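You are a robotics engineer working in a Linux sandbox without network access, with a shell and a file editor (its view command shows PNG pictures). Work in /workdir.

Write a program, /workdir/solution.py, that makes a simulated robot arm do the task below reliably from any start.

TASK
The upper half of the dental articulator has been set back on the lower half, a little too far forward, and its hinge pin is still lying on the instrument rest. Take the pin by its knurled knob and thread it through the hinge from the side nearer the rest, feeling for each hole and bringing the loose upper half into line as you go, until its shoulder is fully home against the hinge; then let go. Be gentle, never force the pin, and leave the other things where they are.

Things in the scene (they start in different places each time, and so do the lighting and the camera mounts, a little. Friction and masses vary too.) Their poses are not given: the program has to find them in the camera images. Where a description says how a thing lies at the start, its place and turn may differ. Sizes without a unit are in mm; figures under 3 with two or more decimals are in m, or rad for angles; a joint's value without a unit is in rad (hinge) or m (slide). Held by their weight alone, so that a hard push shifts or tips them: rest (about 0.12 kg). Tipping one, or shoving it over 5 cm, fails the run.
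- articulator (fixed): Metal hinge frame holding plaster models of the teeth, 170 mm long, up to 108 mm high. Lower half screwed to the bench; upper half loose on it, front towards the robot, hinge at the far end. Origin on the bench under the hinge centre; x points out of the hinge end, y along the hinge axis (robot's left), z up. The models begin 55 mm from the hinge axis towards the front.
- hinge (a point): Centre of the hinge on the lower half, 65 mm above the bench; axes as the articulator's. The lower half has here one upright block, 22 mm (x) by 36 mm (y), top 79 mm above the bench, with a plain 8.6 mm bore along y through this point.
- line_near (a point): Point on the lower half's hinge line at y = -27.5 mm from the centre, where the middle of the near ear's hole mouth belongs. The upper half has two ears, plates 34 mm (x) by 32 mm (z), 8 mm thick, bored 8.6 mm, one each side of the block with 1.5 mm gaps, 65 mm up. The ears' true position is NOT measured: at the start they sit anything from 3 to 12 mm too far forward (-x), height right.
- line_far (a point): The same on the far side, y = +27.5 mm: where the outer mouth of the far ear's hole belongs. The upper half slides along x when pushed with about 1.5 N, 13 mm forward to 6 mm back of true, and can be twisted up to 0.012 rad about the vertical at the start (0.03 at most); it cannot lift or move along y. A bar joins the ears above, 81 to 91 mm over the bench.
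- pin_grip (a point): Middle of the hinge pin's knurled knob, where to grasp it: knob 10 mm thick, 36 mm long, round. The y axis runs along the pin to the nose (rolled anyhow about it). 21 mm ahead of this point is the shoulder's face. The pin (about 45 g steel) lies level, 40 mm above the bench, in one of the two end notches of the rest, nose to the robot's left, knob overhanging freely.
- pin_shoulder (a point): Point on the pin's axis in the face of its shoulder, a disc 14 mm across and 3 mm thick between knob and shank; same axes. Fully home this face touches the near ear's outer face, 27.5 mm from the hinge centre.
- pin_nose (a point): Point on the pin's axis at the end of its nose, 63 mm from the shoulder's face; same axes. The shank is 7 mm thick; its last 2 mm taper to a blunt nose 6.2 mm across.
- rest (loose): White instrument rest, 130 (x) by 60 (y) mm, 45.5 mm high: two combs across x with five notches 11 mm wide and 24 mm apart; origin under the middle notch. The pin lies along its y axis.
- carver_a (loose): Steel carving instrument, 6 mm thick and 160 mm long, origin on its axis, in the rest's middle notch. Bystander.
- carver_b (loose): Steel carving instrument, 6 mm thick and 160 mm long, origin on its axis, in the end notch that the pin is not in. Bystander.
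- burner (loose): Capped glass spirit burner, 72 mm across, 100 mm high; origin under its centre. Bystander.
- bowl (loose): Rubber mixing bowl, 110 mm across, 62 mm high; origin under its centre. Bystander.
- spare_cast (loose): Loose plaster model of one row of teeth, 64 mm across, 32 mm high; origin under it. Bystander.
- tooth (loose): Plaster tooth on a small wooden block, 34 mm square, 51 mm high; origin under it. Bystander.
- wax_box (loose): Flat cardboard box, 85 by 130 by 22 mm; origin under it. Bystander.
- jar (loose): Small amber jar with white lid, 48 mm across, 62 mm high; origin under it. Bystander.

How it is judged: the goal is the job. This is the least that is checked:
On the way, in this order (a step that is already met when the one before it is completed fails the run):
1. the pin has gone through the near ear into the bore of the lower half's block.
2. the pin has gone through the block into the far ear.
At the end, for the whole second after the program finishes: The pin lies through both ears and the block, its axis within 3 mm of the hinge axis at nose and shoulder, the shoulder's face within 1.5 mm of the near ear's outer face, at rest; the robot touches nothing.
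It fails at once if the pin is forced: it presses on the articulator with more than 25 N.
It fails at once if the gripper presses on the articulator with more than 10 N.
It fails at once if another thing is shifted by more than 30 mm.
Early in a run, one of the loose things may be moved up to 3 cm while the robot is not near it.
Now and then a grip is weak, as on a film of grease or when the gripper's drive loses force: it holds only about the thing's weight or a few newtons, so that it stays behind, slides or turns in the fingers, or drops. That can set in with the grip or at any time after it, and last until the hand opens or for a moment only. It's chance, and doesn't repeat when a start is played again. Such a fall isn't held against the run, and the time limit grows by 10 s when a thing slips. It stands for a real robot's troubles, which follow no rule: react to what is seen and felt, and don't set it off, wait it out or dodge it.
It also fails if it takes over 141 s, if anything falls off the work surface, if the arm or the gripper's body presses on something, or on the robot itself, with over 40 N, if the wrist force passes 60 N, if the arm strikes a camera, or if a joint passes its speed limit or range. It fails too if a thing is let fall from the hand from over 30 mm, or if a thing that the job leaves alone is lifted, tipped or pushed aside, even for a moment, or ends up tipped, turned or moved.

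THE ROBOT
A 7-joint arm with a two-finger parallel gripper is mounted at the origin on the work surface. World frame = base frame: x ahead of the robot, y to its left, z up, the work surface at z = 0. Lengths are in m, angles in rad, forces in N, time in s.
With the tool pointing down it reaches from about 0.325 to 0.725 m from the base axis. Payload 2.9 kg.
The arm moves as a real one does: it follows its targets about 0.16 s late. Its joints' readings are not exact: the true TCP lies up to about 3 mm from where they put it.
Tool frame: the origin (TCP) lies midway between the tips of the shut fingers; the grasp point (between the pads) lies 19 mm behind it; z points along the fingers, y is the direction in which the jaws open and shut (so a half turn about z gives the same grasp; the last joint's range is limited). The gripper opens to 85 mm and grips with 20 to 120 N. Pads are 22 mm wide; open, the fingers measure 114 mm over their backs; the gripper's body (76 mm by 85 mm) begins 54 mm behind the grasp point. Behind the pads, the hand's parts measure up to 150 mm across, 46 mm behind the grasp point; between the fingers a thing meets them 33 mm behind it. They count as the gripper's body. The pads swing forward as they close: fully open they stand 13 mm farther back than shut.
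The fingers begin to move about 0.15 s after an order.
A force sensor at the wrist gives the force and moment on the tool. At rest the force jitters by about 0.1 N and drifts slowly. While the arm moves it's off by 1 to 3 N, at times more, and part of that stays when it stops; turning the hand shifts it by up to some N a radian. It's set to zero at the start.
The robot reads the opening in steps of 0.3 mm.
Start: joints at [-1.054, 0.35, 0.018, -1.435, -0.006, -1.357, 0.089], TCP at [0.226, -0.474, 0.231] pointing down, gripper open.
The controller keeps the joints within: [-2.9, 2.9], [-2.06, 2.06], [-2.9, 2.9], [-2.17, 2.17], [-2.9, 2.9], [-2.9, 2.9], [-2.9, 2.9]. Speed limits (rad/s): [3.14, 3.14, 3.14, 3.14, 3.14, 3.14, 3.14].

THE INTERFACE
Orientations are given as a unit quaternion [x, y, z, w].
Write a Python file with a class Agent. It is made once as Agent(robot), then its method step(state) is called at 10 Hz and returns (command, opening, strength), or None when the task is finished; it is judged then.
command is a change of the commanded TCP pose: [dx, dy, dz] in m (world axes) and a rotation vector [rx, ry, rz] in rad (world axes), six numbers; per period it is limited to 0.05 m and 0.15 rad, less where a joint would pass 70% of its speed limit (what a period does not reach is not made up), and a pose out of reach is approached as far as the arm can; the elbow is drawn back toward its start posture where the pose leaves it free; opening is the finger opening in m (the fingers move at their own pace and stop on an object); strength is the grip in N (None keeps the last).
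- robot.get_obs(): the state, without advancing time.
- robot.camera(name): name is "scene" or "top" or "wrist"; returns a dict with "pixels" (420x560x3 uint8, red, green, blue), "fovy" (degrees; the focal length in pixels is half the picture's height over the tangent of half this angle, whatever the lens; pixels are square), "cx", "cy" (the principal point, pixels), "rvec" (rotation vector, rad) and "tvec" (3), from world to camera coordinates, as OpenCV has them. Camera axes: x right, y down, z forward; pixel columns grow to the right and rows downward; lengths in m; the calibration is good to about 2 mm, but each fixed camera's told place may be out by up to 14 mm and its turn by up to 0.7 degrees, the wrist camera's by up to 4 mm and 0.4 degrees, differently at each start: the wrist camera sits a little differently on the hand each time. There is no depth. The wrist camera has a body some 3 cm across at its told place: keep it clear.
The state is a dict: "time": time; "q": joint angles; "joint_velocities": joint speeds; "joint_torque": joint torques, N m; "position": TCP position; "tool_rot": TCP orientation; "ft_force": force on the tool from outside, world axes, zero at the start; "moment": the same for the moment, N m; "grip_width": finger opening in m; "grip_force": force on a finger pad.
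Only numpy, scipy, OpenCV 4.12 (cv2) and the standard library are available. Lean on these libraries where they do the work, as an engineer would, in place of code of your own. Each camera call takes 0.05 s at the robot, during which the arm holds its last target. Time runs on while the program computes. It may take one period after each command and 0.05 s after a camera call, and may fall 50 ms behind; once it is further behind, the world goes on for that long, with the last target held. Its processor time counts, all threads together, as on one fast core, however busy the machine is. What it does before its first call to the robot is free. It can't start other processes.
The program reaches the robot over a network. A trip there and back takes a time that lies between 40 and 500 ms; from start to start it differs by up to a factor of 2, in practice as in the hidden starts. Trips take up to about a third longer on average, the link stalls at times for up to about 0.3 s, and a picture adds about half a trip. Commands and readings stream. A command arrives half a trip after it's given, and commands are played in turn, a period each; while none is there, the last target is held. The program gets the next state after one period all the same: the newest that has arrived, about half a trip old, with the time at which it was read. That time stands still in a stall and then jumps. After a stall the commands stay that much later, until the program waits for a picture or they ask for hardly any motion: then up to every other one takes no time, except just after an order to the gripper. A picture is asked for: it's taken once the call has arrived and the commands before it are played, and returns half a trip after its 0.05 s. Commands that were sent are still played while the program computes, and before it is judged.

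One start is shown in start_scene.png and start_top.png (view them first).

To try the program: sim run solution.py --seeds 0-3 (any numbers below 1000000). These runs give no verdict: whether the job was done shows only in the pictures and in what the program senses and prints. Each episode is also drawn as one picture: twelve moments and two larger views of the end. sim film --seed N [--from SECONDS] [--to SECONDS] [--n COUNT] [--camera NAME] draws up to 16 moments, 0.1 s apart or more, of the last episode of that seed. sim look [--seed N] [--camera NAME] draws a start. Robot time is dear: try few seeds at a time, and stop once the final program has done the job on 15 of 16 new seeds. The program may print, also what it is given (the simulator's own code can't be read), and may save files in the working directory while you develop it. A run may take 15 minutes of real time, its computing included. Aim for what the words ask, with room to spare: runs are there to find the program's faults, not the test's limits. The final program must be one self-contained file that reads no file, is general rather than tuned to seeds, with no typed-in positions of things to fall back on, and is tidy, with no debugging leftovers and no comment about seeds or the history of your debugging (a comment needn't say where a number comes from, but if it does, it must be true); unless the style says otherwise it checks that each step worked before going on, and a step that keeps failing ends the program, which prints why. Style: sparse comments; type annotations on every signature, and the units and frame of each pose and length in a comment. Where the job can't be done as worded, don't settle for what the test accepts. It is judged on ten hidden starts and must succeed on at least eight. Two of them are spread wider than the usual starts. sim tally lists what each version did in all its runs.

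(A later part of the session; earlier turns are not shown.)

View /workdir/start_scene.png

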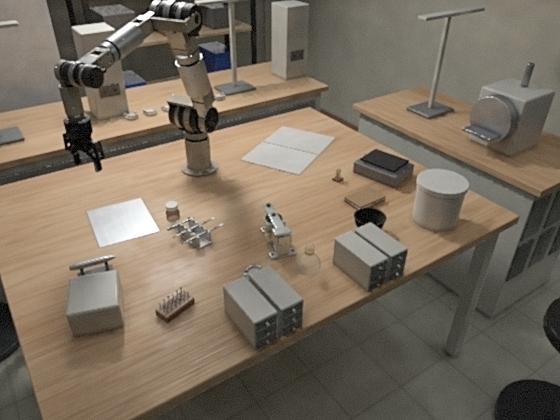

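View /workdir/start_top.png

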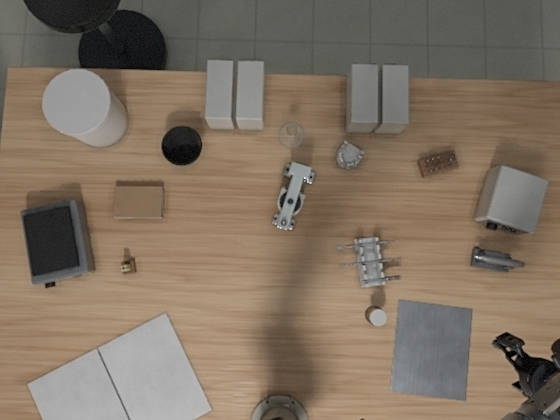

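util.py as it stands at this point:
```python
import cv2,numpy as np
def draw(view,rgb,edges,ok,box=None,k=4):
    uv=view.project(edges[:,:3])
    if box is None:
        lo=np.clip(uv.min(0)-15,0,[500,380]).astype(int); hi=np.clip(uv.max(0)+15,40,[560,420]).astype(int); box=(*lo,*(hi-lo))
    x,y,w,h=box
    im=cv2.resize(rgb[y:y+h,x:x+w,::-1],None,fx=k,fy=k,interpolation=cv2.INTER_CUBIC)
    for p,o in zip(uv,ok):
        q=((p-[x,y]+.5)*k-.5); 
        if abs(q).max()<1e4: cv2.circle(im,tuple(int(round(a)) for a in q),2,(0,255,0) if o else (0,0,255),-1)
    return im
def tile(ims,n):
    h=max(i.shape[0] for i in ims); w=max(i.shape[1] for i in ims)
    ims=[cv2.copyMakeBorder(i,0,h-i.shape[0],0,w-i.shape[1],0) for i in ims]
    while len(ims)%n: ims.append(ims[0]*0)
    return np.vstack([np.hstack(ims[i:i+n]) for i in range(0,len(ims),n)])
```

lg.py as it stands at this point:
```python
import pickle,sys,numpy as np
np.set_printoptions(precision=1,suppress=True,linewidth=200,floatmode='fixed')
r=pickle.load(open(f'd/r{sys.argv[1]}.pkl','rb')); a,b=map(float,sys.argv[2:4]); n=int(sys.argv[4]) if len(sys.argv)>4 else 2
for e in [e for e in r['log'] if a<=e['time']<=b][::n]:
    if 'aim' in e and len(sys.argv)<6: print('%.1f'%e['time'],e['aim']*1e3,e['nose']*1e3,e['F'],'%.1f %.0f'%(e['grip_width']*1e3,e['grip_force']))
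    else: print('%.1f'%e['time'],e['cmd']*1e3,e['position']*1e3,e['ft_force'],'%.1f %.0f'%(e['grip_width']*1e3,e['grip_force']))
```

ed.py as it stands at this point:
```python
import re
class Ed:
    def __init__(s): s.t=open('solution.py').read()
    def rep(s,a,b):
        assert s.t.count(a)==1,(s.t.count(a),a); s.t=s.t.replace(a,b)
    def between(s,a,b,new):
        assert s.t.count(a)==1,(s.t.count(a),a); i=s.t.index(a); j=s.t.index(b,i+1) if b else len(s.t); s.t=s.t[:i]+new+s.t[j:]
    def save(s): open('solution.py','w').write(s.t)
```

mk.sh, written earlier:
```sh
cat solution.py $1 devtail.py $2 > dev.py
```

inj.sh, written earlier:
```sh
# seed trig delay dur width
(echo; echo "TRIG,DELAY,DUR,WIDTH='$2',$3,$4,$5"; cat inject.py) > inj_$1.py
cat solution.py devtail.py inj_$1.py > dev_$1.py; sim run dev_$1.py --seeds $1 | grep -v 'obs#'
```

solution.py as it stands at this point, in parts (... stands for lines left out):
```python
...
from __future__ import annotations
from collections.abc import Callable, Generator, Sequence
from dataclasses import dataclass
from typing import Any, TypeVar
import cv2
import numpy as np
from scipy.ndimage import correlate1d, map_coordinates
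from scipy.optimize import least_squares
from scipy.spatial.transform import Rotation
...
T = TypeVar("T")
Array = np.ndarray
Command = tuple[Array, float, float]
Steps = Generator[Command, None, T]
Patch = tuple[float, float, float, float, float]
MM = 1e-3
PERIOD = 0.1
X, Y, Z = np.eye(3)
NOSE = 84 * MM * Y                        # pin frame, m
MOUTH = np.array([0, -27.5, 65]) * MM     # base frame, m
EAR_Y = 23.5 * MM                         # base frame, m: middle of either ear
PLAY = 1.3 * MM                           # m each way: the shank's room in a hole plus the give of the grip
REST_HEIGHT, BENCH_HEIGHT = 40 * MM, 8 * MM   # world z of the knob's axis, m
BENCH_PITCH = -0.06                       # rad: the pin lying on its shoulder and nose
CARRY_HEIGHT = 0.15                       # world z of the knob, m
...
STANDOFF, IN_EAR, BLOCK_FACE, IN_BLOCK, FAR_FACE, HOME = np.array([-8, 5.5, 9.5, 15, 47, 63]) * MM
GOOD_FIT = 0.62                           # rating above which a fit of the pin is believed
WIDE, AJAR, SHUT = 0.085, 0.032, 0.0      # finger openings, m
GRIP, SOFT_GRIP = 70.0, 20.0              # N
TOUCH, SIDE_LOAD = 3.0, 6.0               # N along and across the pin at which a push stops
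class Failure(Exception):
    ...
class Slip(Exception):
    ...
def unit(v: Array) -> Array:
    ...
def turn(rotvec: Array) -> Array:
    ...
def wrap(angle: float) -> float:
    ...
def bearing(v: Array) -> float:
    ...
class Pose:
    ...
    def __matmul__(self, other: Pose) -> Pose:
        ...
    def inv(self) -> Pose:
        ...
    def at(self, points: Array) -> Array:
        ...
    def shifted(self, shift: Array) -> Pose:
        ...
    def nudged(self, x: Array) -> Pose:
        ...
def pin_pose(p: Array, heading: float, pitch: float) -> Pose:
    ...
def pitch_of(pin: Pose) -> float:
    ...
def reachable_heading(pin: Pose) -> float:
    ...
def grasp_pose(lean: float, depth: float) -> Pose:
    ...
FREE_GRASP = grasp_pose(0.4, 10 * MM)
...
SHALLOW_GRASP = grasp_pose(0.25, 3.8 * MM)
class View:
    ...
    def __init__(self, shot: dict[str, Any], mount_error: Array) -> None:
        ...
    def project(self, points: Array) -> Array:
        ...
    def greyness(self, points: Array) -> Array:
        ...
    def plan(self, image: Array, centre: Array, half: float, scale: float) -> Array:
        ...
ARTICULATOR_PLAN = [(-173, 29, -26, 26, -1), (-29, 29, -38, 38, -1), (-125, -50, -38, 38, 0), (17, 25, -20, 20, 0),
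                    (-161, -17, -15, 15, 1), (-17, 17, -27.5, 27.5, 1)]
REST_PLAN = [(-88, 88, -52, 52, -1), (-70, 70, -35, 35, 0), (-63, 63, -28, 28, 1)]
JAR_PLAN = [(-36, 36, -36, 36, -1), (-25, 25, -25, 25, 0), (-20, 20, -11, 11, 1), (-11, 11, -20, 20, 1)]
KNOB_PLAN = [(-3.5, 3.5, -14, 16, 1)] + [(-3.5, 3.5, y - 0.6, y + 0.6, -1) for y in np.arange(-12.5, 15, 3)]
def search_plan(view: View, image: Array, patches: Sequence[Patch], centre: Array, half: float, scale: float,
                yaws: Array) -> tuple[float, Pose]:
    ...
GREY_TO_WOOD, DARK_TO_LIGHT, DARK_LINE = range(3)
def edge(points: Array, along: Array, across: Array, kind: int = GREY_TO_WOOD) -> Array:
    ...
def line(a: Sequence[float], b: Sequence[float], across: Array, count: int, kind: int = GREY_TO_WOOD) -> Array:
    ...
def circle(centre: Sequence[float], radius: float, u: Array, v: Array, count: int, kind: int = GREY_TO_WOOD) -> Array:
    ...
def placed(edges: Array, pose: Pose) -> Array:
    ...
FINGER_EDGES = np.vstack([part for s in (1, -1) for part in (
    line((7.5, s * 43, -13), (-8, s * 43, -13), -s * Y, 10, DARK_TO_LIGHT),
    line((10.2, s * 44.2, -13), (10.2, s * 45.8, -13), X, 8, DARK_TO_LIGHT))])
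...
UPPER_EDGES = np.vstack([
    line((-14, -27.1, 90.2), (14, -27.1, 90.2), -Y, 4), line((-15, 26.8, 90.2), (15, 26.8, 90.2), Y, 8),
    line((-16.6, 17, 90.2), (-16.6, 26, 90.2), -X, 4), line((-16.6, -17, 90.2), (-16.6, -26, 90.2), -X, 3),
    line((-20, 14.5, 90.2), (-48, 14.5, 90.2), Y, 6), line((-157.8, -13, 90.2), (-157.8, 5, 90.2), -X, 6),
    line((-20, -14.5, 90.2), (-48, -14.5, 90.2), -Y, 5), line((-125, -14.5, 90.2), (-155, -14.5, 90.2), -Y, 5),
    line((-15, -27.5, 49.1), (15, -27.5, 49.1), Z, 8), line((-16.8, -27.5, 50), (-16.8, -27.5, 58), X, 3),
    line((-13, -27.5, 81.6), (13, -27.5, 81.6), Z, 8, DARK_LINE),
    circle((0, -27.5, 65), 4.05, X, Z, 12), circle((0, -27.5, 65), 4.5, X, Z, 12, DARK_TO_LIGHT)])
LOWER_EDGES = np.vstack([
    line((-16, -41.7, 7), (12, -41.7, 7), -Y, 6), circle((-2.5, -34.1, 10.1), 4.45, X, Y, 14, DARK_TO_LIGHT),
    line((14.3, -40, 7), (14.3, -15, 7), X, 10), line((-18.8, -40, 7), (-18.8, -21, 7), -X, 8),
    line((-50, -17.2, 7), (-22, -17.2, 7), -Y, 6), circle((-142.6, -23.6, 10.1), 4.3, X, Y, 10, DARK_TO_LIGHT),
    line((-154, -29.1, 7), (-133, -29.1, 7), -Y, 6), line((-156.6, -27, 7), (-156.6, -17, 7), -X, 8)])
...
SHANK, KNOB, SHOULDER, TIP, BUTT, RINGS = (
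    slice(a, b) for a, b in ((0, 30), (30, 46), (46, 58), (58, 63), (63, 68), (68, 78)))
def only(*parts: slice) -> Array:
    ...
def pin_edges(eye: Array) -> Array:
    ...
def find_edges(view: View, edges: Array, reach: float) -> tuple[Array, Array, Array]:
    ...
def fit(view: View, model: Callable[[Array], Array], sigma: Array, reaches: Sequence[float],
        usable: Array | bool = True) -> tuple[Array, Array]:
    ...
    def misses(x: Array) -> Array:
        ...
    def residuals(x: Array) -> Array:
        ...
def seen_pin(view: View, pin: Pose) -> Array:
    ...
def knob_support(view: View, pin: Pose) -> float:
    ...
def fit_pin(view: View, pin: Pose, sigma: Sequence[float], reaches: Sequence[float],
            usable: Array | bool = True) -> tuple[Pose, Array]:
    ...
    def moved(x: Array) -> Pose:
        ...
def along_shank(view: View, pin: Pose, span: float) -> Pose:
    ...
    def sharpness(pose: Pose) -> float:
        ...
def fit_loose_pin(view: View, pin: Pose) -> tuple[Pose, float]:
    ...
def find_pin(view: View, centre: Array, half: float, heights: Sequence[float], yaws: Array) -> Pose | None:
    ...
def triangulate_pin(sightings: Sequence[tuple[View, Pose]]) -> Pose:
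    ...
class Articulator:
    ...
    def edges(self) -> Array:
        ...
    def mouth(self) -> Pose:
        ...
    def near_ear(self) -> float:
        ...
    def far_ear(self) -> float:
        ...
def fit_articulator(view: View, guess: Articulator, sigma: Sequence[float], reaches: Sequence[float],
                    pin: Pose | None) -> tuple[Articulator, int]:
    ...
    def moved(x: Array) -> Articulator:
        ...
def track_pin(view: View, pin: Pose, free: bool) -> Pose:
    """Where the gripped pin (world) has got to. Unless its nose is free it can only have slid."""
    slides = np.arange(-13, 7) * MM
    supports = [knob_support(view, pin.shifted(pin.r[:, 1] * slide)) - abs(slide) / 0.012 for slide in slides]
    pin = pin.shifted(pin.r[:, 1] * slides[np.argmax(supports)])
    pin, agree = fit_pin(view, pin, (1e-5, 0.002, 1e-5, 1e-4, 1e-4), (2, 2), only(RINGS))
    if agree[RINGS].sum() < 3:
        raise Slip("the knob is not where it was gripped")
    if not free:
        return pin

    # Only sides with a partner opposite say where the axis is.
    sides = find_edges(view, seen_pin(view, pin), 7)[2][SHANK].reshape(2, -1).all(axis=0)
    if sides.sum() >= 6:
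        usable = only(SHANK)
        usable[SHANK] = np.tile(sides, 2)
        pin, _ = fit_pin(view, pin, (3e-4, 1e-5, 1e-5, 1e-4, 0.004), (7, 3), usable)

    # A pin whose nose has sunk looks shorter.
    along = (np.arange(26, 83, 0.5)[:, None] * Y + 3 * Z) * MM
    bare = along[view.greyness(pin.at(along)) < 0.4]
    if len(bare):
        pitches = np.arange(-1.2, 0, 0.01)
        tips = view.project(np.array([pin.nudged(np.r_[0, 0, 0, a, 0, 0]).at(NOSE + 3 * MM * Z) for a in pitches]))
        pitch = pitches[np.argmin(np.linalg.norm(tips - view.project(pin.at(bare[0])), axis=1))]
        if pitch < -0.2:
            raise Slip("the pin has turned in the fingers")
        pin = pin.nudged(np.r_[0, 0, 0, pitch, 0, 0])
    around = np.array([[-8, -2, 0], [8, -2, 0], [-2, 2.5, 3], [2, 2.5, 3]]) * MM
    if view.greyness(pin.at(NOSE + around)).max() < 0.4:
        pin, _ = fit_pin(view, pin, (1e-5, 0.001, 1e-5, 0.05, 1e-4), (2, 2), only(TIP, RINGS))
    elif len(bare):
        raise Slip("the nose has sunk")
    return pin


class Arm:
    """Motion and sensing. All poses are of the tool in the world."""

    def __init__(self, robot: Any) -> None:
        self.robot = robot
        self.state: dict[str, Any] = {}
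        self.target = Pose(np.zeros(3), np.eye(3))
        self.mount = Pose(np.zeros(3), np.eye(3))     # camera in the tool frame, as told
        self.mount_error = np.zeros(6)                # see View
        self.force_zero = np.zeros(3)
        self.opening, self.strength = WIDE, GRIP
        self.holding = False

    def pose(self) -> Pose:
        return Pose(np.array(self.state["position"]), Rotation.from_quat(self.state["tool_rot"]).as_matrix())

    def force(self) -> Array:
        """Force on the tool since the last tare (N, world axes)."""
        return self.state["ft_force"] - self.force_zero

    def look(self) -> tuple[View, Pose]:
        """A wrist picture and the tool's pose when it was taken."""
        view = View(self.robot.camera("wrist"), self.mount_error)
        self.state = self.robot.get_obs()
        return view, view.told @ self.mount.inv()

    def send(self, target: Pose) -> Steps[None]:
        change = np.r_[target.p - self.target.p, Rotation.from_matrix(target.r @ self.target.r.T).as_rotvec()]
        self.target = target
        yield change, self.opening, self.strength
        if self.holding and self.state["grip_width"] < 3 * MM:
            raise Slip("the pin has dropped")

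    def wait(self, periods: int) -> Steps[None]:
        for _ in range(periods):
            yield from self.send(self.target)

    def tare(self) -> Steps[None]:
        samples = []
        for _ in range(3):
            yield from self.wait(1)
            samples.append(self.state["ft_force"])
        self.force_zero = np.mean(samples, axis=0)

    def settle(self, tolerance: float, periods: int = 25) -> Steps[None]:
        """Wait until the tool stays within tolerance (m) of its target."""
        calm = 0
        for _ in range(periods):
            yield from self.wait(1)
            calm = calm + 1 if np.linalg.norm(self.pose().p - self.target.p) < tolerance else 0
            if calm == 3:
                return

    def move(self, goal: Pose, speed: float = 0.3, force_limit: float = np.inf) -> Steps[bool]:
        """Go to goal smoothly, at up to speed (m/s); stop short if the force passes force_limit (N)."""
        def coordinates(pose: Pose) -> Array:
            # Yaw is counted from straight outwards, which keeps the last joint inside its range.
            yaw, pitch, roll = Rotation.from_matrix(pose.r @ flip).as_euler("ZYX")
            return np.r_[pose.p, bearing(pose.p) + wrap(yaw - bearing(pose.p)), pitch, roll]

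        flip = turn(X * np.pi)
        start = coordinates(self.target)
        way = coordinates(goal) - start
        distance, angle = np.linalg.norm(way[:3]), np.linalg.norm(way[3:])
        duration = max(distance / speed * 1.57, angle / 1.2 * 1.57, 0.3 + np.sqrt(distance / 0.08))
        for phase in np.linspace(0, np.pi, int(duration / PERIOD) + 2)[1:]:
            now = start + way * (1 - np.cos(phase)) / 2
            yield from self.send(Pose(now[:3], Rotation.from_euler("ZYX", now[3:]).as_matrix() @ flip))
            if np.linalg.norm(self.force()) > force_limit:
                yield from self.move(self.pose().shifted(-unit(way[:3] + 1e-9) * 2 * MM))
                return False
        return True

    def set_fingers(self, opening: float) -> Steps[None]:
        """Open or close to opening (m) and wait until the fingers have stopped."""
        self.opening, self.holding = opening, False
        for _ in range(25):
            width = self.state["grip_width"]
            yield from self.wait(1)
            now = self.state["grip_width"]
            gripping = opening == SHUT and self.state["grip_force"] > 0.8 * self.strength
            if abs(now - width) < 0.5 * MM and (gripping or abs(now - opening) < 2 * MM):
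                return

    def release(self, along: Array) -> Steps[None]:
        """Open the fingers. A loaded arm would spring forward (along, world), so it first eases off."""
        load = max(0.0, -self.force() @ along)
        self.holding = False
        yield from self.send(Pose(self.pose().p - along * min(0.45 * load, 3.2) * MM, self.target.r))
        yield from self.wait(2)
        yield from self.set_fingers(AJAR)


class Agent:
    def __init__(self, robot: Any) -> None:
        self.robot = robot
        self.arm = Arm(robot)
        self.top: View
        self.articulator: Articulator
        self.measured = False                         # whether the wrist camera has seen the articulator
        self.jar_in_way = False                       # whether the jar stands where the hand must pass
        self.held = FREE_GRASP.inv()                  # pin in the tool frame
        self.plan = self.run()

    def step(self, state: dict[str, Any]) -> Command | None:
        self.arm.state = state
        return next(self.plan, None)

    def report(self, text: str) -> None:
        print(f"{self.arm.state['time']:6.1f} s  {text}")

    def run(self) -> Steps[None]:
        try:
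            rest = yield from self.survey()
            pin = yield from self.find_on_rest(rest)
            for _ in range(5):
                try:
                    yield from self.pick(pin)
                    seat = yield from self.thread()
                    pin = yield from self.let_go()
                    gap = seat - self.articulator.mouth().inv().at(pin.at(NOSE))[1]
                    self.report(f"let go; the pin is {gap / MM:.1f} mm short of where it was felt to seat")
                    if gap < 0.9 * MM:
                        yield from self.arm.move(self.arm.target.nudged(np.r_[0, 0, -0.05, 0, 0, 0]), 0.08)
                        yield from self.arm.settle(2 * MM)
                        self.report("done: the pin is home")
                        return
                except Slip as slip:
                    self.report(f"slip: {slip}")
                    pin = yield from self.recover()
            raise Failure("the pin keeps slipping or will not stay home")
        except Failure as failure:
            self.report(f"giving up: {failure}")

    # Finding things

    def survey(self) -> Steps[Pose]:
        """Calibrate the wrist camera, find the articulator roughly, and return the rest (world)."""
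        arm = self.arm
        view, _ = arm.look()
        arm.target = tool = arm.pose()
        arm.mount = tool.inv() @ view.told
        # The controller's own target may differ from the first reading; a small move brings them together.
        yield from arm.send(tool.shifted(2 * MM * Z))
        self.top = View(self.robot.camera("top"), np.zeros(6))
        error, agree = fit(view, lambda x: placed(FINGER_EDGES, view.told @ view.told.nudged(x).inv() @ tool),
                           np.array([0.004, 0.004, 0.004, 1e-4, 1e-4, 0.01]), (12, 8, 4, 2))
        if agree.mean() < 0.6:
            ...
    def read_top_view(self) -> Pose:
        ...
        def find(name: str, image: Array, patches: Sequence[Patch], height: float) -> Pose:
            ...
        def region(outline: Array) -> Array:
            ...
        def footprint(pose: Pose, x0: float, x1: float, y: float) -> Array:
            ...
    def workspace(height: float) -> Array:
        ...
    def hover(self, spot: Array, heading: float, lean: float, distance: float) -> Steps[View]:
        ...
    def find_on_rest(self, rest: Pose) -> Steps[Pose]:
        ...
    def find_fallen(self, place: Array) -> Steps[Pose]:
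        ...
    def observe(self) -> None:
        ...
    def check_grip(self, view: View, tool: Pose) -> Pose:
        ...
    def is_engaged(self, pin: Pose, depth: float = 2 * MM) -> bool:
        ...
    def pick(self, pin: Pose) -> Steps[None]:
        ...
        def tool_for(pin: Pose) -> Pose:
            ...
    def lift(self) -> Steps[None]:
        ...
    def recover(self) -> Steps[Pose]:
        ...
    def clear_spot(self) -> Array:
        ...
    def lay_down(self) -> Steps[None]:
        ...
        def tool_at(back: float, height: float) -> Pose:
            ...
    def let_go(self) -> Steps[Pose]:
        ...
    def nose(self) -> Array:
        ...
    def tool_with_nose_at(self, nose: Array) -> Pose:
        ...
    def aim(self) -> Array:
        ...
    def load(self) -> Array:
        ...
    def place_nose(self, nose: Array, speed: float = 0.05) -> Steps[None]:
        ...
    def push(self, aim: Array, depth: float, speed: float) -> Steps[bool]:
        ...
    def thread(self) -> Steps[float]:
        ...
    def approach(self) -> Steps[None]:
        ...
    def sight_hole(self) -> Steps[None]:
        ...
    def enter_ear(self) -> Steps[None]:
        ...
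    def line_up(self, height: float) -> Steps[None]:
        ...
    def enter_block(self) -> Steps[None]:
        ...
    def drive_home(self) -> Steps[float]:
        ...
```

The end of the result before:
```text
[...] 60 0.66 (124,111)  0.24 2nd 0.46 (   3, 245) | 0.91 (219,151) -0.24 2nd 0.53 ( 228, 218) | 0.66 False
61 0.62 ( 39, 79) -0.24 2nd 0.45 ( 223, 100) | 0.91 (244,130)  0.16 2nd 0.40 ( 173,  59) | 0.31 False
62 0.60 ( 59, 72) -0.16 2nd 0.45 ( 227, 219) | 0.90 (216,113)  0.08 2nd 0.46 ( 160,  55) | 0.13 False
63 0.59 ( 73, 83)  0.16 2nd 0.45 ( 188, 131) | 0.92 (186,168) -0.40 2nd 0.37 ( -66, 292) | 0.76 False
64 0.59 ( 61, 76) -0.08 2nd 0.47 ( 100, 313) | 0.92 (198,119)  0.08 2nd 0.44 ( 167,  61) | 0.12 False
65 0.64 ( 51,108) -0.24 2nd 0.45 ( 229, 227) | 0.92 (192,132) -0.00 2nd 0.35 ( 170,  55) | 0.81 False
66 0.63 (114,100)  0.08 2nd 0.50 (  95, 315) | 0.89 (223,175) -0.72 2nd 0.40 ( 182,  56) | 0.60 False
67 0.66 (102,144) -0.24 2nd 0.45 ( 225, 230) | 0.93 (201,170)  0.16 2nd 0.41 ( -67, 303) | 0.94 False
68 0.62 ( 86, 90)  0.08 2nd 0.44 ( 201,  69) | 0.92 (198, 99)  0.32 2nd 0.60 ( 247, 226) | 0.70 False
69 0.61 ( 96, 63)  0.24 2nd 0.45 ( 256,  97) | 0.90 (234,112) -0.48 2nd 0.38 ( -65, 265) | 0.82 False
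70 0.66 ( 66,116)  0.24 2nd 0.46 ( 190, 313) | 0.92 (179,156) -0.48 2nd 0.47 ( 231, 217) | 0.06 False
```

```bash
cd /workdir; sh mk.sh; for s in 11 17 20 27; do sim run dev.py --seeds $s; done
```

```text
seed 11: ran (62.57 s, 0.97 s of it while the program computed)
  peaks (forces smoothed over 0.04 s; joint_speed as a share of its limit): {'wrist_N': 7.46, 'joint_speed': 0.41}
  printed:
    id 23635
       0.6 s  the jar is in the way: going in with the knob raised
      15.2 s  gripped with 70 N
            obs#6 mouth [469.6 -33.3  64.4] yaw -0.2890 slide -10.60 tw 0.0044 n=89 nose [ 20.2 -26.8  85.4] F [ 0.1 -0.  -0.6]
            obs#7 mouth [468.6 -33.8  63.6] yaw -0.2891 slide -10.67 tw 0.0012 n=68 nose [-9.4 -7.1 25.5] F [ 0.1 -0.2 -0.7]
            obs#8 mouth [468.5 -34.1  63.6] yaw -0.2891 slide -10.52 tw 0.0010 n=51 nose [-10.2   6.   -0.2] F [-0.   0.1 -0.2]
      34.5 s  in the near ear, 10.5 mm too far forward
            obs#9 mouth [468.3 -33.9  63.6] yaw -0.2893 slide 0.22 tw 0.0008 n=59 nose [ 1.6  5.5 -0.1] F [-1.5  0.2 -0.2]
      38.9 s  ears at 0.2 and 0.2 mm
            obs#10 mouth [468.2 -33.9  63.6] yaw -0.2900 slide 0.33 tw -0.0014 n=65 nose [ 0.4 17.2  0.1] F [-0.2 -0.1 -0.2]
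      44.5 s  in the block
      56.2 s  stopped with the nose 62.8 mm in
      58.9 s  let go; the pin is 0.6 mm short of where it was felt to seat
      60.8 s  done: the pin is home
    mount [-1.4 -3.2 -1.9  0.  -0.  -2.5] [  67.9    9.9 -143.2]
seed 11 drawn, picture: /workdir/pics/film_19_11.png
1 run
seed 17: ran (60.58 s, 0.97 s of it while the program computed)
  peaks (forces smoothed over 0.04 s; joint_speed as a share of its limit): {'wrist_N': 5.94, 'joint_speed': 0.34}
  printed:
    id 23614
      15.1 s  gripped with 69 N
            obs#6 mouth [660.   66.5  65.3] yaw 0.1964 slide -9.98 tw -0.0004 n=124 nose [ 10.9 -27.8  84.5] F [-0.1  0.2 -0.3]
            obs#7 mouth [659.2  66.   64.2] yaw 0.1960 slide -9.60 tw -0.0006 n=97 nose [-9.3 -7.5  4.3] F [ 0.3 -0.  -0.4]
            obs#8 mouth [659.4  66.   64.2] yaw 0.1958 slide -9.82 tw -0.0036 n=82 nose [-9.7  5.6 -0.2] F [ 0.  -0.4 -0. ]
      33.4 s  in the near ear, 9.9 mm too far forward
            obs#9 mouth [659.5  66.1  64.2] yaw 0.1957 slide -0.17 tw -0.0013 n=83 nose [ 1.1  5.1 -0.2] F [-1.7  0.2  0.8]
      37.6 s  ears at -0.2 and -0.1 mm
            obs#10 mouth [659.4  66.1  64.2] yaw 0.1955 slide -0.00 tw -0.0036 n=87 nose [ 0.2 17.  -0.2] F [ 0.2  0.3 -0.1]
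      43.5 s  in the block
      54.2 s  stopped with the nose 62.8 mm in
      56.8 s  let go; the pin is 0.6 mm short of where it was felt to seat
      58.9 s  done: the pin is home
    mount [ 0.4  1.1  3.3  0.   0.  -4.3] [  67.9    9.9 -143.2]
seed 17 drawn, picture: /workdir/pics/film_20_17.png
1 run
seed 20: ran (64.1 s, 0.92 s of it while the program computed)
  peaks (forces smoothed over 0.04 s; joint_speed as a share of its limit): {'wrist_N': 6.15, 'joint_speed': 0.4}
  printed:
    id 23710
      16.8 s  gripped with 68 N
            obs#6 mouth [585.7 -27.9  64.9] yaw 0.0083 slide -6.50 tw 0.0032 n=129 nose [ 40.1 -20.   85. ] F [ 0.3  0.2 -0.8]
            obs#7 mouth [586.1 -28.7  64.5] yaw 0.0082 slide -6.75 tw 0.0061 n=93 nose [-6.8 -7.   3.8] F [ 0.3  0.4 -0.4]
            obs#8 mouth [586.  -28.6  64.5] yaw 0.0072 slide -6.66 tw 0.0050 n=83 nose [-6.3  5.5 -0.1] F [ 0.3 -0.1  0.1]
      36.6 s  in the near ear, 6.5 mm too far forward
            obs#9 mouth [586.  -28.7  64.5] yaw 0.0061 slide 0.28 tw 0.0082 n=73 nose [ 1.6  5.3 -0.1] F [-1.6 -0.4 -0.2]
      40.2 s  ears at 0.5 and 0.1 mm
            obs#10 mouth [585.8 -28.6  64.5] yaw 0.0058 slide 0.41 tw 0.0012 n=81 nose [ 0.3 16.9 -0.1] F [ 0.3 -0.1  0.1]
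      46.1 s  in the block
      57.8 s  stopped with the nose 63.3 mm in
      60.4 s  let go; the pin is 0.5 mm short of where it was felt to seat
      62.3 s  done: the pin is home
    mount [-0.3 -0.7  1.7  0.   0.   1.8] [  67.8    9.9 -143.2]
seed 20 drawn, picture: /workdir/pics/film_21_20.png
1 run
seed 27: ran (66.99 s, 1.02 s of it while the program computed)
  peaks (forces smoothed over 0.04 s; joint_speed as a share of its limit): {'wrist_N': 6.17, 'joint_speed': 0.32}
  printed:
    id 23707
      17.7 s  gripped with 69 N
            obs#6 mouth [646.7  10.1  64.9] yaw -0.1149 slide -4.57 tw -0.0063 n=133 nose [ 46.1 -20.2  85.1] F [ 0.   0.2 -0.2]
            obs#7 mouth [646.6   8.9  64.2] yaw -0.1144 slide -4.58 tw -0.0055 n=94 nose [-4.7 -6.7  4.2] F [ 0.2  0.1 -0.3]
            obs#8 mouth [646.5   8.9  64.2] yaw -0.1147 slide -4.61 tw -0.0044 n=81 nose [-4.5  5.5 -0.1] F [ 0.2 -0.4  0.1]
      38.3 s  in the near ear, 4.7 mm too far forward
            obs#9 mouth [646.5   8.9  64.2] yaw -0.1151 slide -0.13 tw -0.0028 n=76 nose [ 1.1  6.1 -0. ] F [-1.3  0.3  0.4]
      41.5 s  ears at -0.2 and -0.1 mm
            obs#10 mouth [646.5   8.8  64.2] yaw -0.1151 slide -0.06 tw -0.0072 n=78 nose [ 0.2 17.4 -0. ] F [ 0.2 -0.1 -0.2]
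      47.8 s  in the block
      60.1 s  stopped with the nose 62.9 mm in
      63.0 s  let go; the pin is 0.2 mm short of where it was felt to seat
      65.1 s  done: the pin is home
    mount [-2.5  0.1 -1.1  0.  -0.   0.6] [  67.9    9.9 -143.2]
seed 27 drawn, picture: /workdir/pics/film_22_27.png
1 run
```

```bash
cd /workdir; cat > ba.py <<'E'
import sys,cv2,pickle,numpy as np; from util import tile
# start top picture next to end top picture and end wrist view
ims=[]
for a in sys.argv[1:]:
    f,k=a.split(':'); im=cv2.imread(f'pics/film_{f}.png'); end=cv2.resize(im[675:,600:],(560,420),interpolation=cv2.INTER_AREA); w=cv2.resize(im[675:,:600],(560,420),interpolation=cv2.INTER_AREA)
    st=pickle.load(open(f'd/r{k}.pkl','rb'))['shots'][1]['pixels'][...,::-1]
    c=lambda i:cv2.resize(np.ascontiguousarray(i[110:350,170:450]),(490,420),interpolation=cv2.INTER_CUBIC)
    ims+=[c(st),c(end),w]
cv2.imwrite('m.png',tile(ims,3))
E
python3 ba.py 19_11:23635 20_17:23614 21_20:23710 22_27:23707; python3 lg.py 23635 24 50 5; python3 lg.py 23614 52 59 1
```

View /workdir/m.png

```text
24.1 [-10.5 -12.2  15.3] [ -9.9 -14.0  40.5] [ 0.2  0.1 -0.8] 6.5 70
24.6 [-10.5 -11.2  14.5] [-10.1 -12.7  24.8] [ 0.2  0.0 -0.5] 6.5 70
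25.1 [-10.5  -8.4  22.9] [-10.5 -11.8  12.6] [ 0.2 -0.2 -1.1] 6.5 70
25.6 [-10.5  -8.0  24.0] [-12.0  -9.5  17.0] [-0.2 -0.3 -0.3] 6.5 70
26.1 [-10.5  -8.0  24.0] [-10.5  -7.9  23.7] [ 0.2 -0.2 -0.4] 6.5 70
27.3 [-9.8 -7.3 22.5] [-9.4 -7.1 25.5] [ 0.2 -0.2 -0.6] 6.5 70
27.8 [-10.1  -7.6  14.4] [-10.0  -7.0  24.2] [ 0.1 -0.5 -0.5] 6.5 70
28.4 [-10.5  -7.8   5.1] [-8.5 -7.3 18.4] [ 0.1  0.1 -0.5] 6.5 70
28.8 [-10.6  -8.0   0.2] [-10.1  -7.6   8.7] [ 0.0 -0.2 -0.4] 6.5 70
29.4 [-10.6  -8.0   0.0] [-10.5  -7.9   1.2] [ 0.0 -0.2 -0.6] 6.5 70
29.9 [-10.6  -8.0   0.0] [-10.6  -7.9  -0.1] [ 0.1 -0.3 -0.4] 6.5 70
30.3 [-10.6  -6.4   0.0] [-10.8  -7.9  -0.3] [-0.1 -0.1 -0.1] 6.5 70
30.9 [-10.6  -4.4   0.0] [-11.0  -7.0  -0.3] [-0.1  0.1  0.1] 6.5 70
31.3 [-10.6  -2.4   0.0] [-10.8  -5.1  -0.3] [ 0.2 -0.1 -0.1] 6.5 70
31.9 [-10.6  -0.4   0.0] [-10.7  -3.1  -0.3] [ 0.2  0.1 -0.2] 6.5 70
32.3 [-10.6   1.6   0.0] [-10.8  -1.4  -0.3] [ 0.3 -0.1 -0.3] 6.5 70
32.8 [-10.6   3.6   0.0] [-10.7   0.9  -0.2] [ 0.2  0.1 -0.2] 6.5 70
33.3 [-10.6   5.5   0.0] [-10.6   2.8  -0.2] [-0.0  0.1 -0.3] 6.5 70
34.6 [-10.4   5.8   0.0] [-10.3   6.0  -0.2] [-0.0 -0.0 -0.4] 6.5 70
35.1 [-9.2  5.7  0.0] [-10.3   6.0  -0.2] [ 0.0  0.1 -0.4] 6.5 70
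35.6 [-6.9  5.7  0.0] [-10.3   5.9  -0.2] [ 0.0  0.2 -0.4] 6.5 70
36.1 [-4.0  5.6  0.0] [-8.9  6.1  0.3] [-1.6 -0.3 -0.7] 6.5 70
36.6 [-1.3  5.6  0.0] [-5.5  6.3 -0.1] [-1.3  0.5 -0.5] 6.5 70
37.1 [0.6 5.5 0.0] [-2.3  5.5 -0.0] [-1.5 -0.4 -0.7] 6.5 70
37.6 [1.3 5.5 0.0] [-0.1  5.6 -0.1] [-1.3  0.3 -0.3] 6.5 70
38.1 [1.4 5.4 0.0] [ 1.6  5.5 -0.1] [-1.5  0.2 -0.2] 6.5 70
39.4 [-0.0  5.5  0.0] [ 1.6  5.6 -0.1] [-1.6  0.1 -0.2] 6.5 70
39.9 [-0.0  5.5  0.0] [ 1.7  5.5 -0.1] [-1.6  0.2 -0.2] 6.5 70
40.4 [-0.0  5.5  0.0] [ 0.3  5.4 -0.7] [-0.1  0.3 -0.3] 6.5 70
40.9 [-0.0  6.7  0.0] [ 0.2  5.5 -0.1] [-0.0  0.2 -0.2] 6.5 70
41.4 [-0.0  8.7  0.0] [-0.0  6.1 -0.1] [ 0.1  0.1 -0.3] 6.5 70
41.9 [-0.0 10.7  0.0] [ 0.2  7.8 -0.0] [ 0.1  0.1 -0.1] 6.5 70
42.4 [-0.0 12.7  0.0] [ 0.2 10.0  0.8] [ 0.4 -0.0 -1.0] 6.5 69
42.9 [-0.0 14.4  0.0] [ 0.5 10.6  0.5] [ 0.2 -0.0 -0.2] 6.5 69
43.4 [-0.0 16.4  0.0] [ 0.1 13.9 -0.1] [ 0.0 -0.3 -0.4] 6.5 70
44.7 [ 0.1 19.0 -0.0] [ 0.4 17.1 -0.2] [-0.0 -0.1 -0.2] 6.5 70
45.2 [ 0.1 24.0 -0.0] [ 0.3 17.4 -0.1] [-0.0 -0.3 -0.2] 6.5 70
45.7 [ 0.1 28.2 -0.0] [ 0.4 21.9 -0.2] [ 0.1 -0.2 -0.4] 6.5 70
46.2 [ 0.1 33.2 -0.0] [ 0.5 26.6 -0.1] [ 0.2  0.1 -0.3] 6.5 70
46.7 [ 0.1 36.5 -0.0] [ 0.4 30.8 -0.1] [ 0.4 -0.1 -0.2] 6.5 70
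47.2 [ 0.1 41.5 -0.0] [-0.0 35.3 -0.1] [ 0.2 -0.1 -0.1] 6.5 70
47.7 [ 0.1 43.0 -0.0] [ 0.2 39.2 -0.1] [-0.0  0.0 -0.1] 6.5 70
48.2 [ 0.1 45.0 -0.0] [ 0.3 42.5 -0.1] [-0.1  0.1 -0.3] 6.5 70
48.7 [ 0.1 47.5 -0.0] [ 0.3 43.3 -0.1] [-0.1 -0.1  0.0] 6.5 70
49.2 [ 0.1 50.0 -0.0] [ 0.3 46.3 -0.0] [-0.2 -0.0  0.2] 6.5 70
49.7 [ 0.1 52.5 -0.0] [-0.0 48.9 -0.3] [-0.5 -0.0  0.5] 6.5 70
52.0 [ 0.1 64.2 -0.0] [ 0.2 62.6 -0.2] [-1.0 -0.6  0.6] 7.1 69
52.1 [ 0.1 64.4 -0.0] [ 0.2 62.6 -0.2] [-0.8 -0.9  0.7] 7.1 69
52.2 [ 0.1 64.6 -0.0] [ 0.2 62.7 -0.2] [-0.8 -1.1  0.8] 7.1 69
52.3 [ 0.1 64.8 -0.0] [ 0.2 62.7 -0.3] [-1.0 -1.6  0.9] 7.1 69
52.4 [ 0.1 65.0 -0.0] [ 0.2 62.7 -0.3] [-1.0 -1.9  1.0] 7.1 69
52.5 [ 0.1 65.2 -0.0] [ 0.2 62.7 -0.3] [-1.1 -2.5  1.1] 7.1 69
52.6 [ 0.1 63.0 -0.0] [ 0.2 62.7 -0.3] [-1.2 -3.3  1.1] 7.1 69
52.7 [ 0.1 63.0 -0.0] [ 0.2 62.7 -0.3] [-1.3 -3.9  1.3] 7.1 69
52.8 [ 0.1 63.1 -0.0] [ 0.3 62.8 -0.3] [-1.2 -4.2  1.3] 7.1 69
52.9 [ 0.1 63.1 -0.0] [ 0.2 62.8 -0.4] [-1.3 -5.3  1.5] 7.1 69
53.0 [ 0.1 63.1 -0.0] [ 0.2 62.8 -0.4] [-1.3 -5.5  1.6] 7.1 69
53.1 [ 0.1 63.1 -0.0] [ 0.3 62.8 -0.4] [-1.3 -5.6  1.5] 7.1 69
53.2 [ 0.1 63.1 -0.0] [ 0.3 62.8 -0.4] [-1.3 -5.6  1.6] 7.1 69
53.3 [ 0.1 63.1 -0.0] [ 0.3 62.8 -0.4] [-1.4 -5.6  1.6] 7.1 69
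53.4 [ 0.1 62.8 -0.0] [ 0.2 62.8 -0.4] [-1.3 -5.5  1.6] 7.1 69
53.5 [ 0.1 60.4 -0.1] [ 0.2 62.8 -0.4] [-1.2 -5.3  1.7] 7.1 69
54.3 [ 0.1 60.4 -0.1] [ 0.2 62.8 -0.4] [-1.2 -5.3  1.5] 7.1 69
54.4 [ 0.1 60.4 -0.1] [ 0.2 62.8 -0.4] [-1.2 -5.5  1.6] 7.1 69
54.5 [ 0.1 60.4 -0.1] [ 0.2 62.8 -0.4] [-1.3 -5.3  1.6] 7.1 69
54.6 [ 0.1 60.4 -0.1] [ 0.2 62.8 -0.4] [-1.2 -5.5  1.6] 7.1 69
54.7 [ 0.1 60.4 -0.1] [ 0.2 62.8 -0.4] [-1.3 -5.4  1.7] 7.1 69
54.8 [ 0.1 60.4 -0.1] [ 0.1 62.8 -0.4] [-1.1 -5.0  1.7] 7.1 69
54.9 [ 0.1 60.4 -0.1] [ 0.1 62.8 -0.4] [-1.0 -4.6  1.4] 7.1 69
55.0 [ 0.1 60.4 -0.1] [ 0.1 62.7 -0.3] [-0.7 -3.3  0.5] 7.1 69
55.1 [ 0.1 60.4 -0.1] [ 0.5 63.8  0.8] [ 0.2 -0.1  0.5] 15.4 0
55.2 [ 0.1 60.4 -0.1] [ 0.8 65.1  1.5] [0.2 0.2 0.5] 31.2 0
55.3 [ 0.1 60.4 -0.1] [ 1.0 65.7  1.8] [0.0 0.1 0.4] 32.1 0
55.4 [ 0.1 60.4 -0.1] [ 1.1 66.2  2.1] [-0.1  0.0  0.5] 32.1 0
55.5 [ 0.1 60.4 -0.1] [ 0.9 64.7  1.5] [-0.4 -0.2  0.2] 32.1 0
55.6 [ 0.1 60.4 -0.1] [ 0.8 62.8  1.0] [0.1 0.4 0.4] 32.1 0
55.7 [ 0.1 60.4 -0.1] [ 0.7 60.4  0.6] [-0.1  0.3  0.2] 32.1 0
55.8 [ 0.1 60.4 -0.1] [ 0.6 59.3  0.4] [ 0.2 -0.2  0.5] 32.1 0
55.9 [ 0.1 60.4 -0.1] [ 0.6 57.6  0.3] [-0.1  0.1  0.4] 32.1 0
56.0 [ 0.1 60.4 -0.1] [ 0.6 56.9  0.3] [0.2 0.2 0.6] 32.1 0
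56.1 [ 0.1 60.4 -0.1] [ 0.6 56.3  0.2] [ 0.1 -0.1  0.6] 32.1 0
56.2 [ 0.1 60.0  0.8] [ 0.4 60.5 -0.0] [-0.1  0.1  0.4] 32.1 0
57.0 [ 0.1 58.9  3.5] [ 0.3 60.8 -0.2] [ 0.1 -0.0  0.3] 32.1 0
57.1 [ 0.1 57.1  7.8] [ 0.3 60.8 -0.2] [ 0.0 -0.1  0.3] 32.1 0
57.2 [ 0.1 54.7 13.3] [ 0.3 61.0 -0.2] [-0.2 -0.2  0.4] 32.1 0
57.3 [ 0.1 52.1 19.6] [ 0.3 61.0 -0.2] [-0.1 -0.1  0.4] 32.1 0
57.4 [ 0.1 49.3 26.2] [ 0.3 61.0 -0.2] [ 0.6 -0.2  0.4] 32.1 0
57.5 [ 0.1 46.6 32.5] [ 0.1 60.9  0.4] [ 0.1 -0.0  0.6] 32.1 0
57.6 [ 0.1 44.3 38.0] [-0.2 60.6  1.6] [ 0.1 -0.3  0.3] 32.1 0
57.7 [ 0.1 42.5 42.3] [-0.4 60.4  3.3] [0.2 0.1 0.5] 32.1 0
57.7 [ 0.1 41.3 45.0] [-0.7 59.9  5.3] [ 0.1 -0.0 -0.2] 32.1 0
57.9 [ 0.1 40.9 45.9] [-0.5 58.0 12.8] [-0.2 -0.0  0.1] 32.1 0
58.0 [ 0.1 40.9 45.9] [ 0.1 55.8 20.4] [0.1 0.4 0.2] 32.1 0
58.1 [ 0.1 40.9 45.9] [ 0.3 51.1 27.5] [-0.1  0.3  0.7] 32.1 0
58.2 [ 0.1 40.9 45.9] [ 0.3 46.3 33.8] [0.0 0.4 0.3] 32.1 0
58.3 [ 0.1 40.9 45.9] [ 0.3 42.1 38.8] [-0.1 -0.2  0.6] 32.1 0
58.4 [ 0.1 40.9 45.9] [ 0.2 37.8 42.8] [0.4 0.4 0.2] 32.1 0
58.5 [ 0.1 40.9 45.9] [ 0.1 37.6 44.5] [ 0.4 -0.2  0.5] 32.1 0
58.5 [ 0.1 40.9 45.9] [ 0.1 38.5 45.0] [ 0.1 -0.6  0.3] 32.1 0
58.7 [ 0.1 40.9 45.9] [ 0.2 40.7 45.6] [0.2 0.0 0.2] 32.1 0
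58.8 [ 0.1 40.9 45.9] [ 0.3 41.6 45.7] [0.2 0.5 0.4] 32.1 0
58.9 [ 0.1 40.9 45.9] [ 0.3 42.2 45.8] [0.2 0.2 0.4] 32.1 0
```

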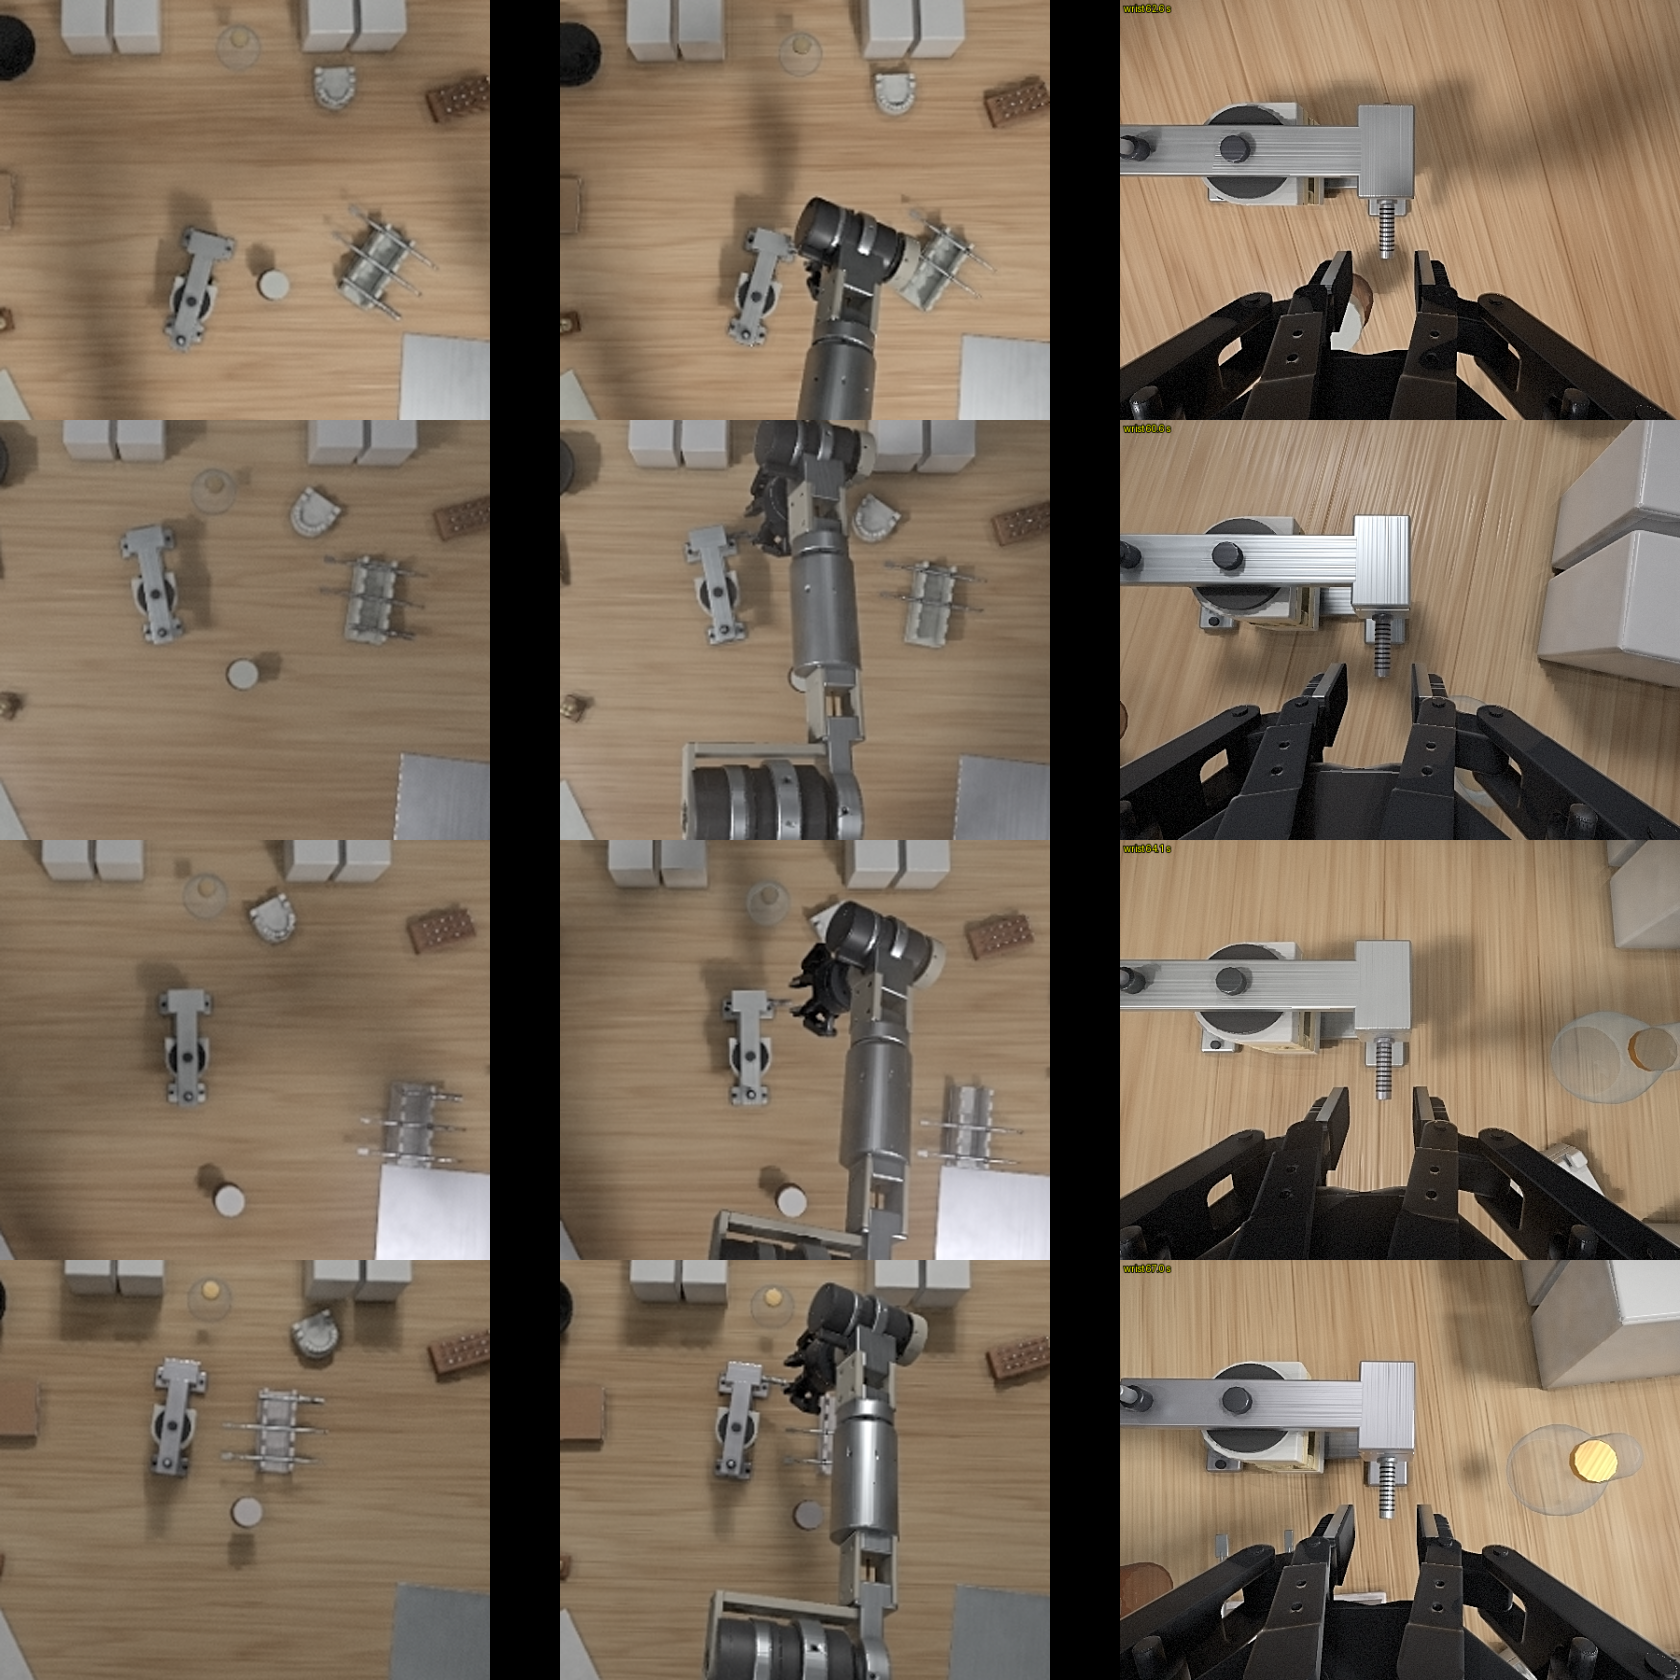

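```bash
cd /workdir; cat > p10.py <<'E'
from ed import Ed
e=Ed()
e.rep("min(0.45 * load, 3.2) * MM, self.target.r))\n        yield from self.wait(2)","min(0.5 * load, 3.0) * MM, self.target.r))\n        yield from self.wait(3)")
e.between("    def run(self)","    # Finding things",'''    def run(self) -> Steps[None]:
        try:
            rest = yield from self.survey()
            pin = yield from self.find_on_rest(rest)
            yield from self.fit_hinge(pin)
            yield from self.arm.move(self.arm.target.nudged(np.r_[0, 0, -0.05, 0, 0, 0]), 0.08)
            yield from self.arm.settle(2 * MM)
            self.report("done: the pin is home")
        except Failure as failure:
            self.report(f"giving up: {failure}")

    def fit_hinge(self, pin: Pose) -> Steps[None]:
        """Pick pin (world) up, thread it and let go, starting over from wherever a slip leaves it."""
        allowed = 0.9 * MM
        for _ in range(6):
            try:
                yield from self.pick(pin)
                seat = yield from self.thread()
                pin = yield from self.let_go()
            except Slip as slip:
                self.report(f"slip: {slip}")
                pin = yield from self.recover()
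                continue
            gap = seat - self.articulator.mouth().inv().at(pin.at(NOSE))[1]
            self.report(f"let go; the pin is {gap / MM:.1f} mm short of where it was felt to seat")
            if gap < allowed:
                return
            # Part of this figure is only the hand springing back, which seating it again cannot remove.
            allowed = 1.2 * MM
        raise Failure("the pin keeps slipping or will not stay home")

''')
e.save()
E
python3 p10.py; sed -i "s/| grep -v 'obs#'/| grep -v 'obs#' | uniq/" inj.sh; (sh inj.sh 12 gripped 0 99 0.00994 > o12 & sh inj.sh 13 gripped 5 99 0.00994 > o13 &  sh inj.sh 14 'in the near' 0 99 0.00994 > o14; wait); cat o12 o13 o14
```

```text
seed 12: ran (93.82 s, 2.66 s of it while the program computed)
  peaks (forces smoothed over 0.04 s; joint_speed as a share of its limit): {'wrist_N': 6.61, 'joint_speed': 0.35}
  printed:
    id 23711
      18.1 s  gripped with 69 N
      20.6 s  the nose has moved in the hand by [-0.  -0.6 -9.4] mm
       inject off 22.475 0.009801 0.5890846811234951
      23.5 s  slip: the pin stayed behind
      35.4 s  the pin lies at [ 0.543 -0.254  0.04 ] m, pitched 0.02 rad
      43.9 s  gripped with 69 N
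      64.2 s  in the near ear, 3.4 mm too far forward
      68.0 s  ears at 0.9 and 0.0 mm
      74.3 s  in the block
      86.8 s  stopped with the nose 63.3 mm in
      90.0 s  let go; the pin is 0.3 mm short of where it was felt to seat
      92.0 s  done: the pin is home
    mount [0.2 0.1 3.  0.  0.  1.4] [  67.9    9.9 -143.2]
seed 12 drawn, picture: /workdir/pics/film_25_12.png
1 run
seed 13: ran (53.0 s, 2.27 s of it while the program computed)
  peaks (forces smoothed over 0.04 s; joint_speed as a share of its limit): {'wrist_N': 6.09, 'joint_speed': 0.36}
  printed:
    id 23683
      15.2 s  gripped with 8 N
      17.4 s  the nose has moved in the hand by [-0.  -0.5 -7. ] mm
      20.2 s  slip: the pin stayed behind
       inject off 20.1833 0.032076 0.0
      31.2 s  the pin lies at [ 0.503 -0.254  0.042] m, pitched 0.01 rad
      39.0 s  gripped with 69 N
      51.3 s  giving up: the articulator cannot be made out in the wrist picture
    mount [-2.2 -1.1  1.7  0.  -0.  -0.1] [  67.8    9.9 -143.2]
seed 13 drawn, picture: /workdir/pics/film_24_13.png
1 run
seed 14: ran (68.23 s, 0.94 s of it while the program computed)
  peaks (forces smoothed over 0.04 s; joint_speed as a share of its limit): {'wrist_N': 1.57, 'joint_speed': 0.36}
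  printed:
    id 23605
       0.6 s  the jar is in the way: going in with the knob raised
      16.6 s  gripped with 69 N
      37.4 s  in the near ear, 5.3 mm too far forward
      40.5 s  ears at -2.6 and -2.8 mm
      42.6 s  ears at 0.6 and 0.3 mm
      49.3 s  in the block
      61.7 s  the nose has moved in the hand by [-0.  -5.5 -0. ] mm
      61.7 s  stopped with the nose 63.4 mm in
       inject off 62.1 0.009801 0.5466012144461274
      64.5 s  let go; the pin is 0.5 mm short of where it was felt to seat
      66.5 s  done: the pin is home
    mount [-1.1 -2.3  0.5  0.   0.   0.8] [  67.9    9.9 -143.2]
seed 14 drawn, picture: /workdir/pics/film_23_14.png
1 run
```

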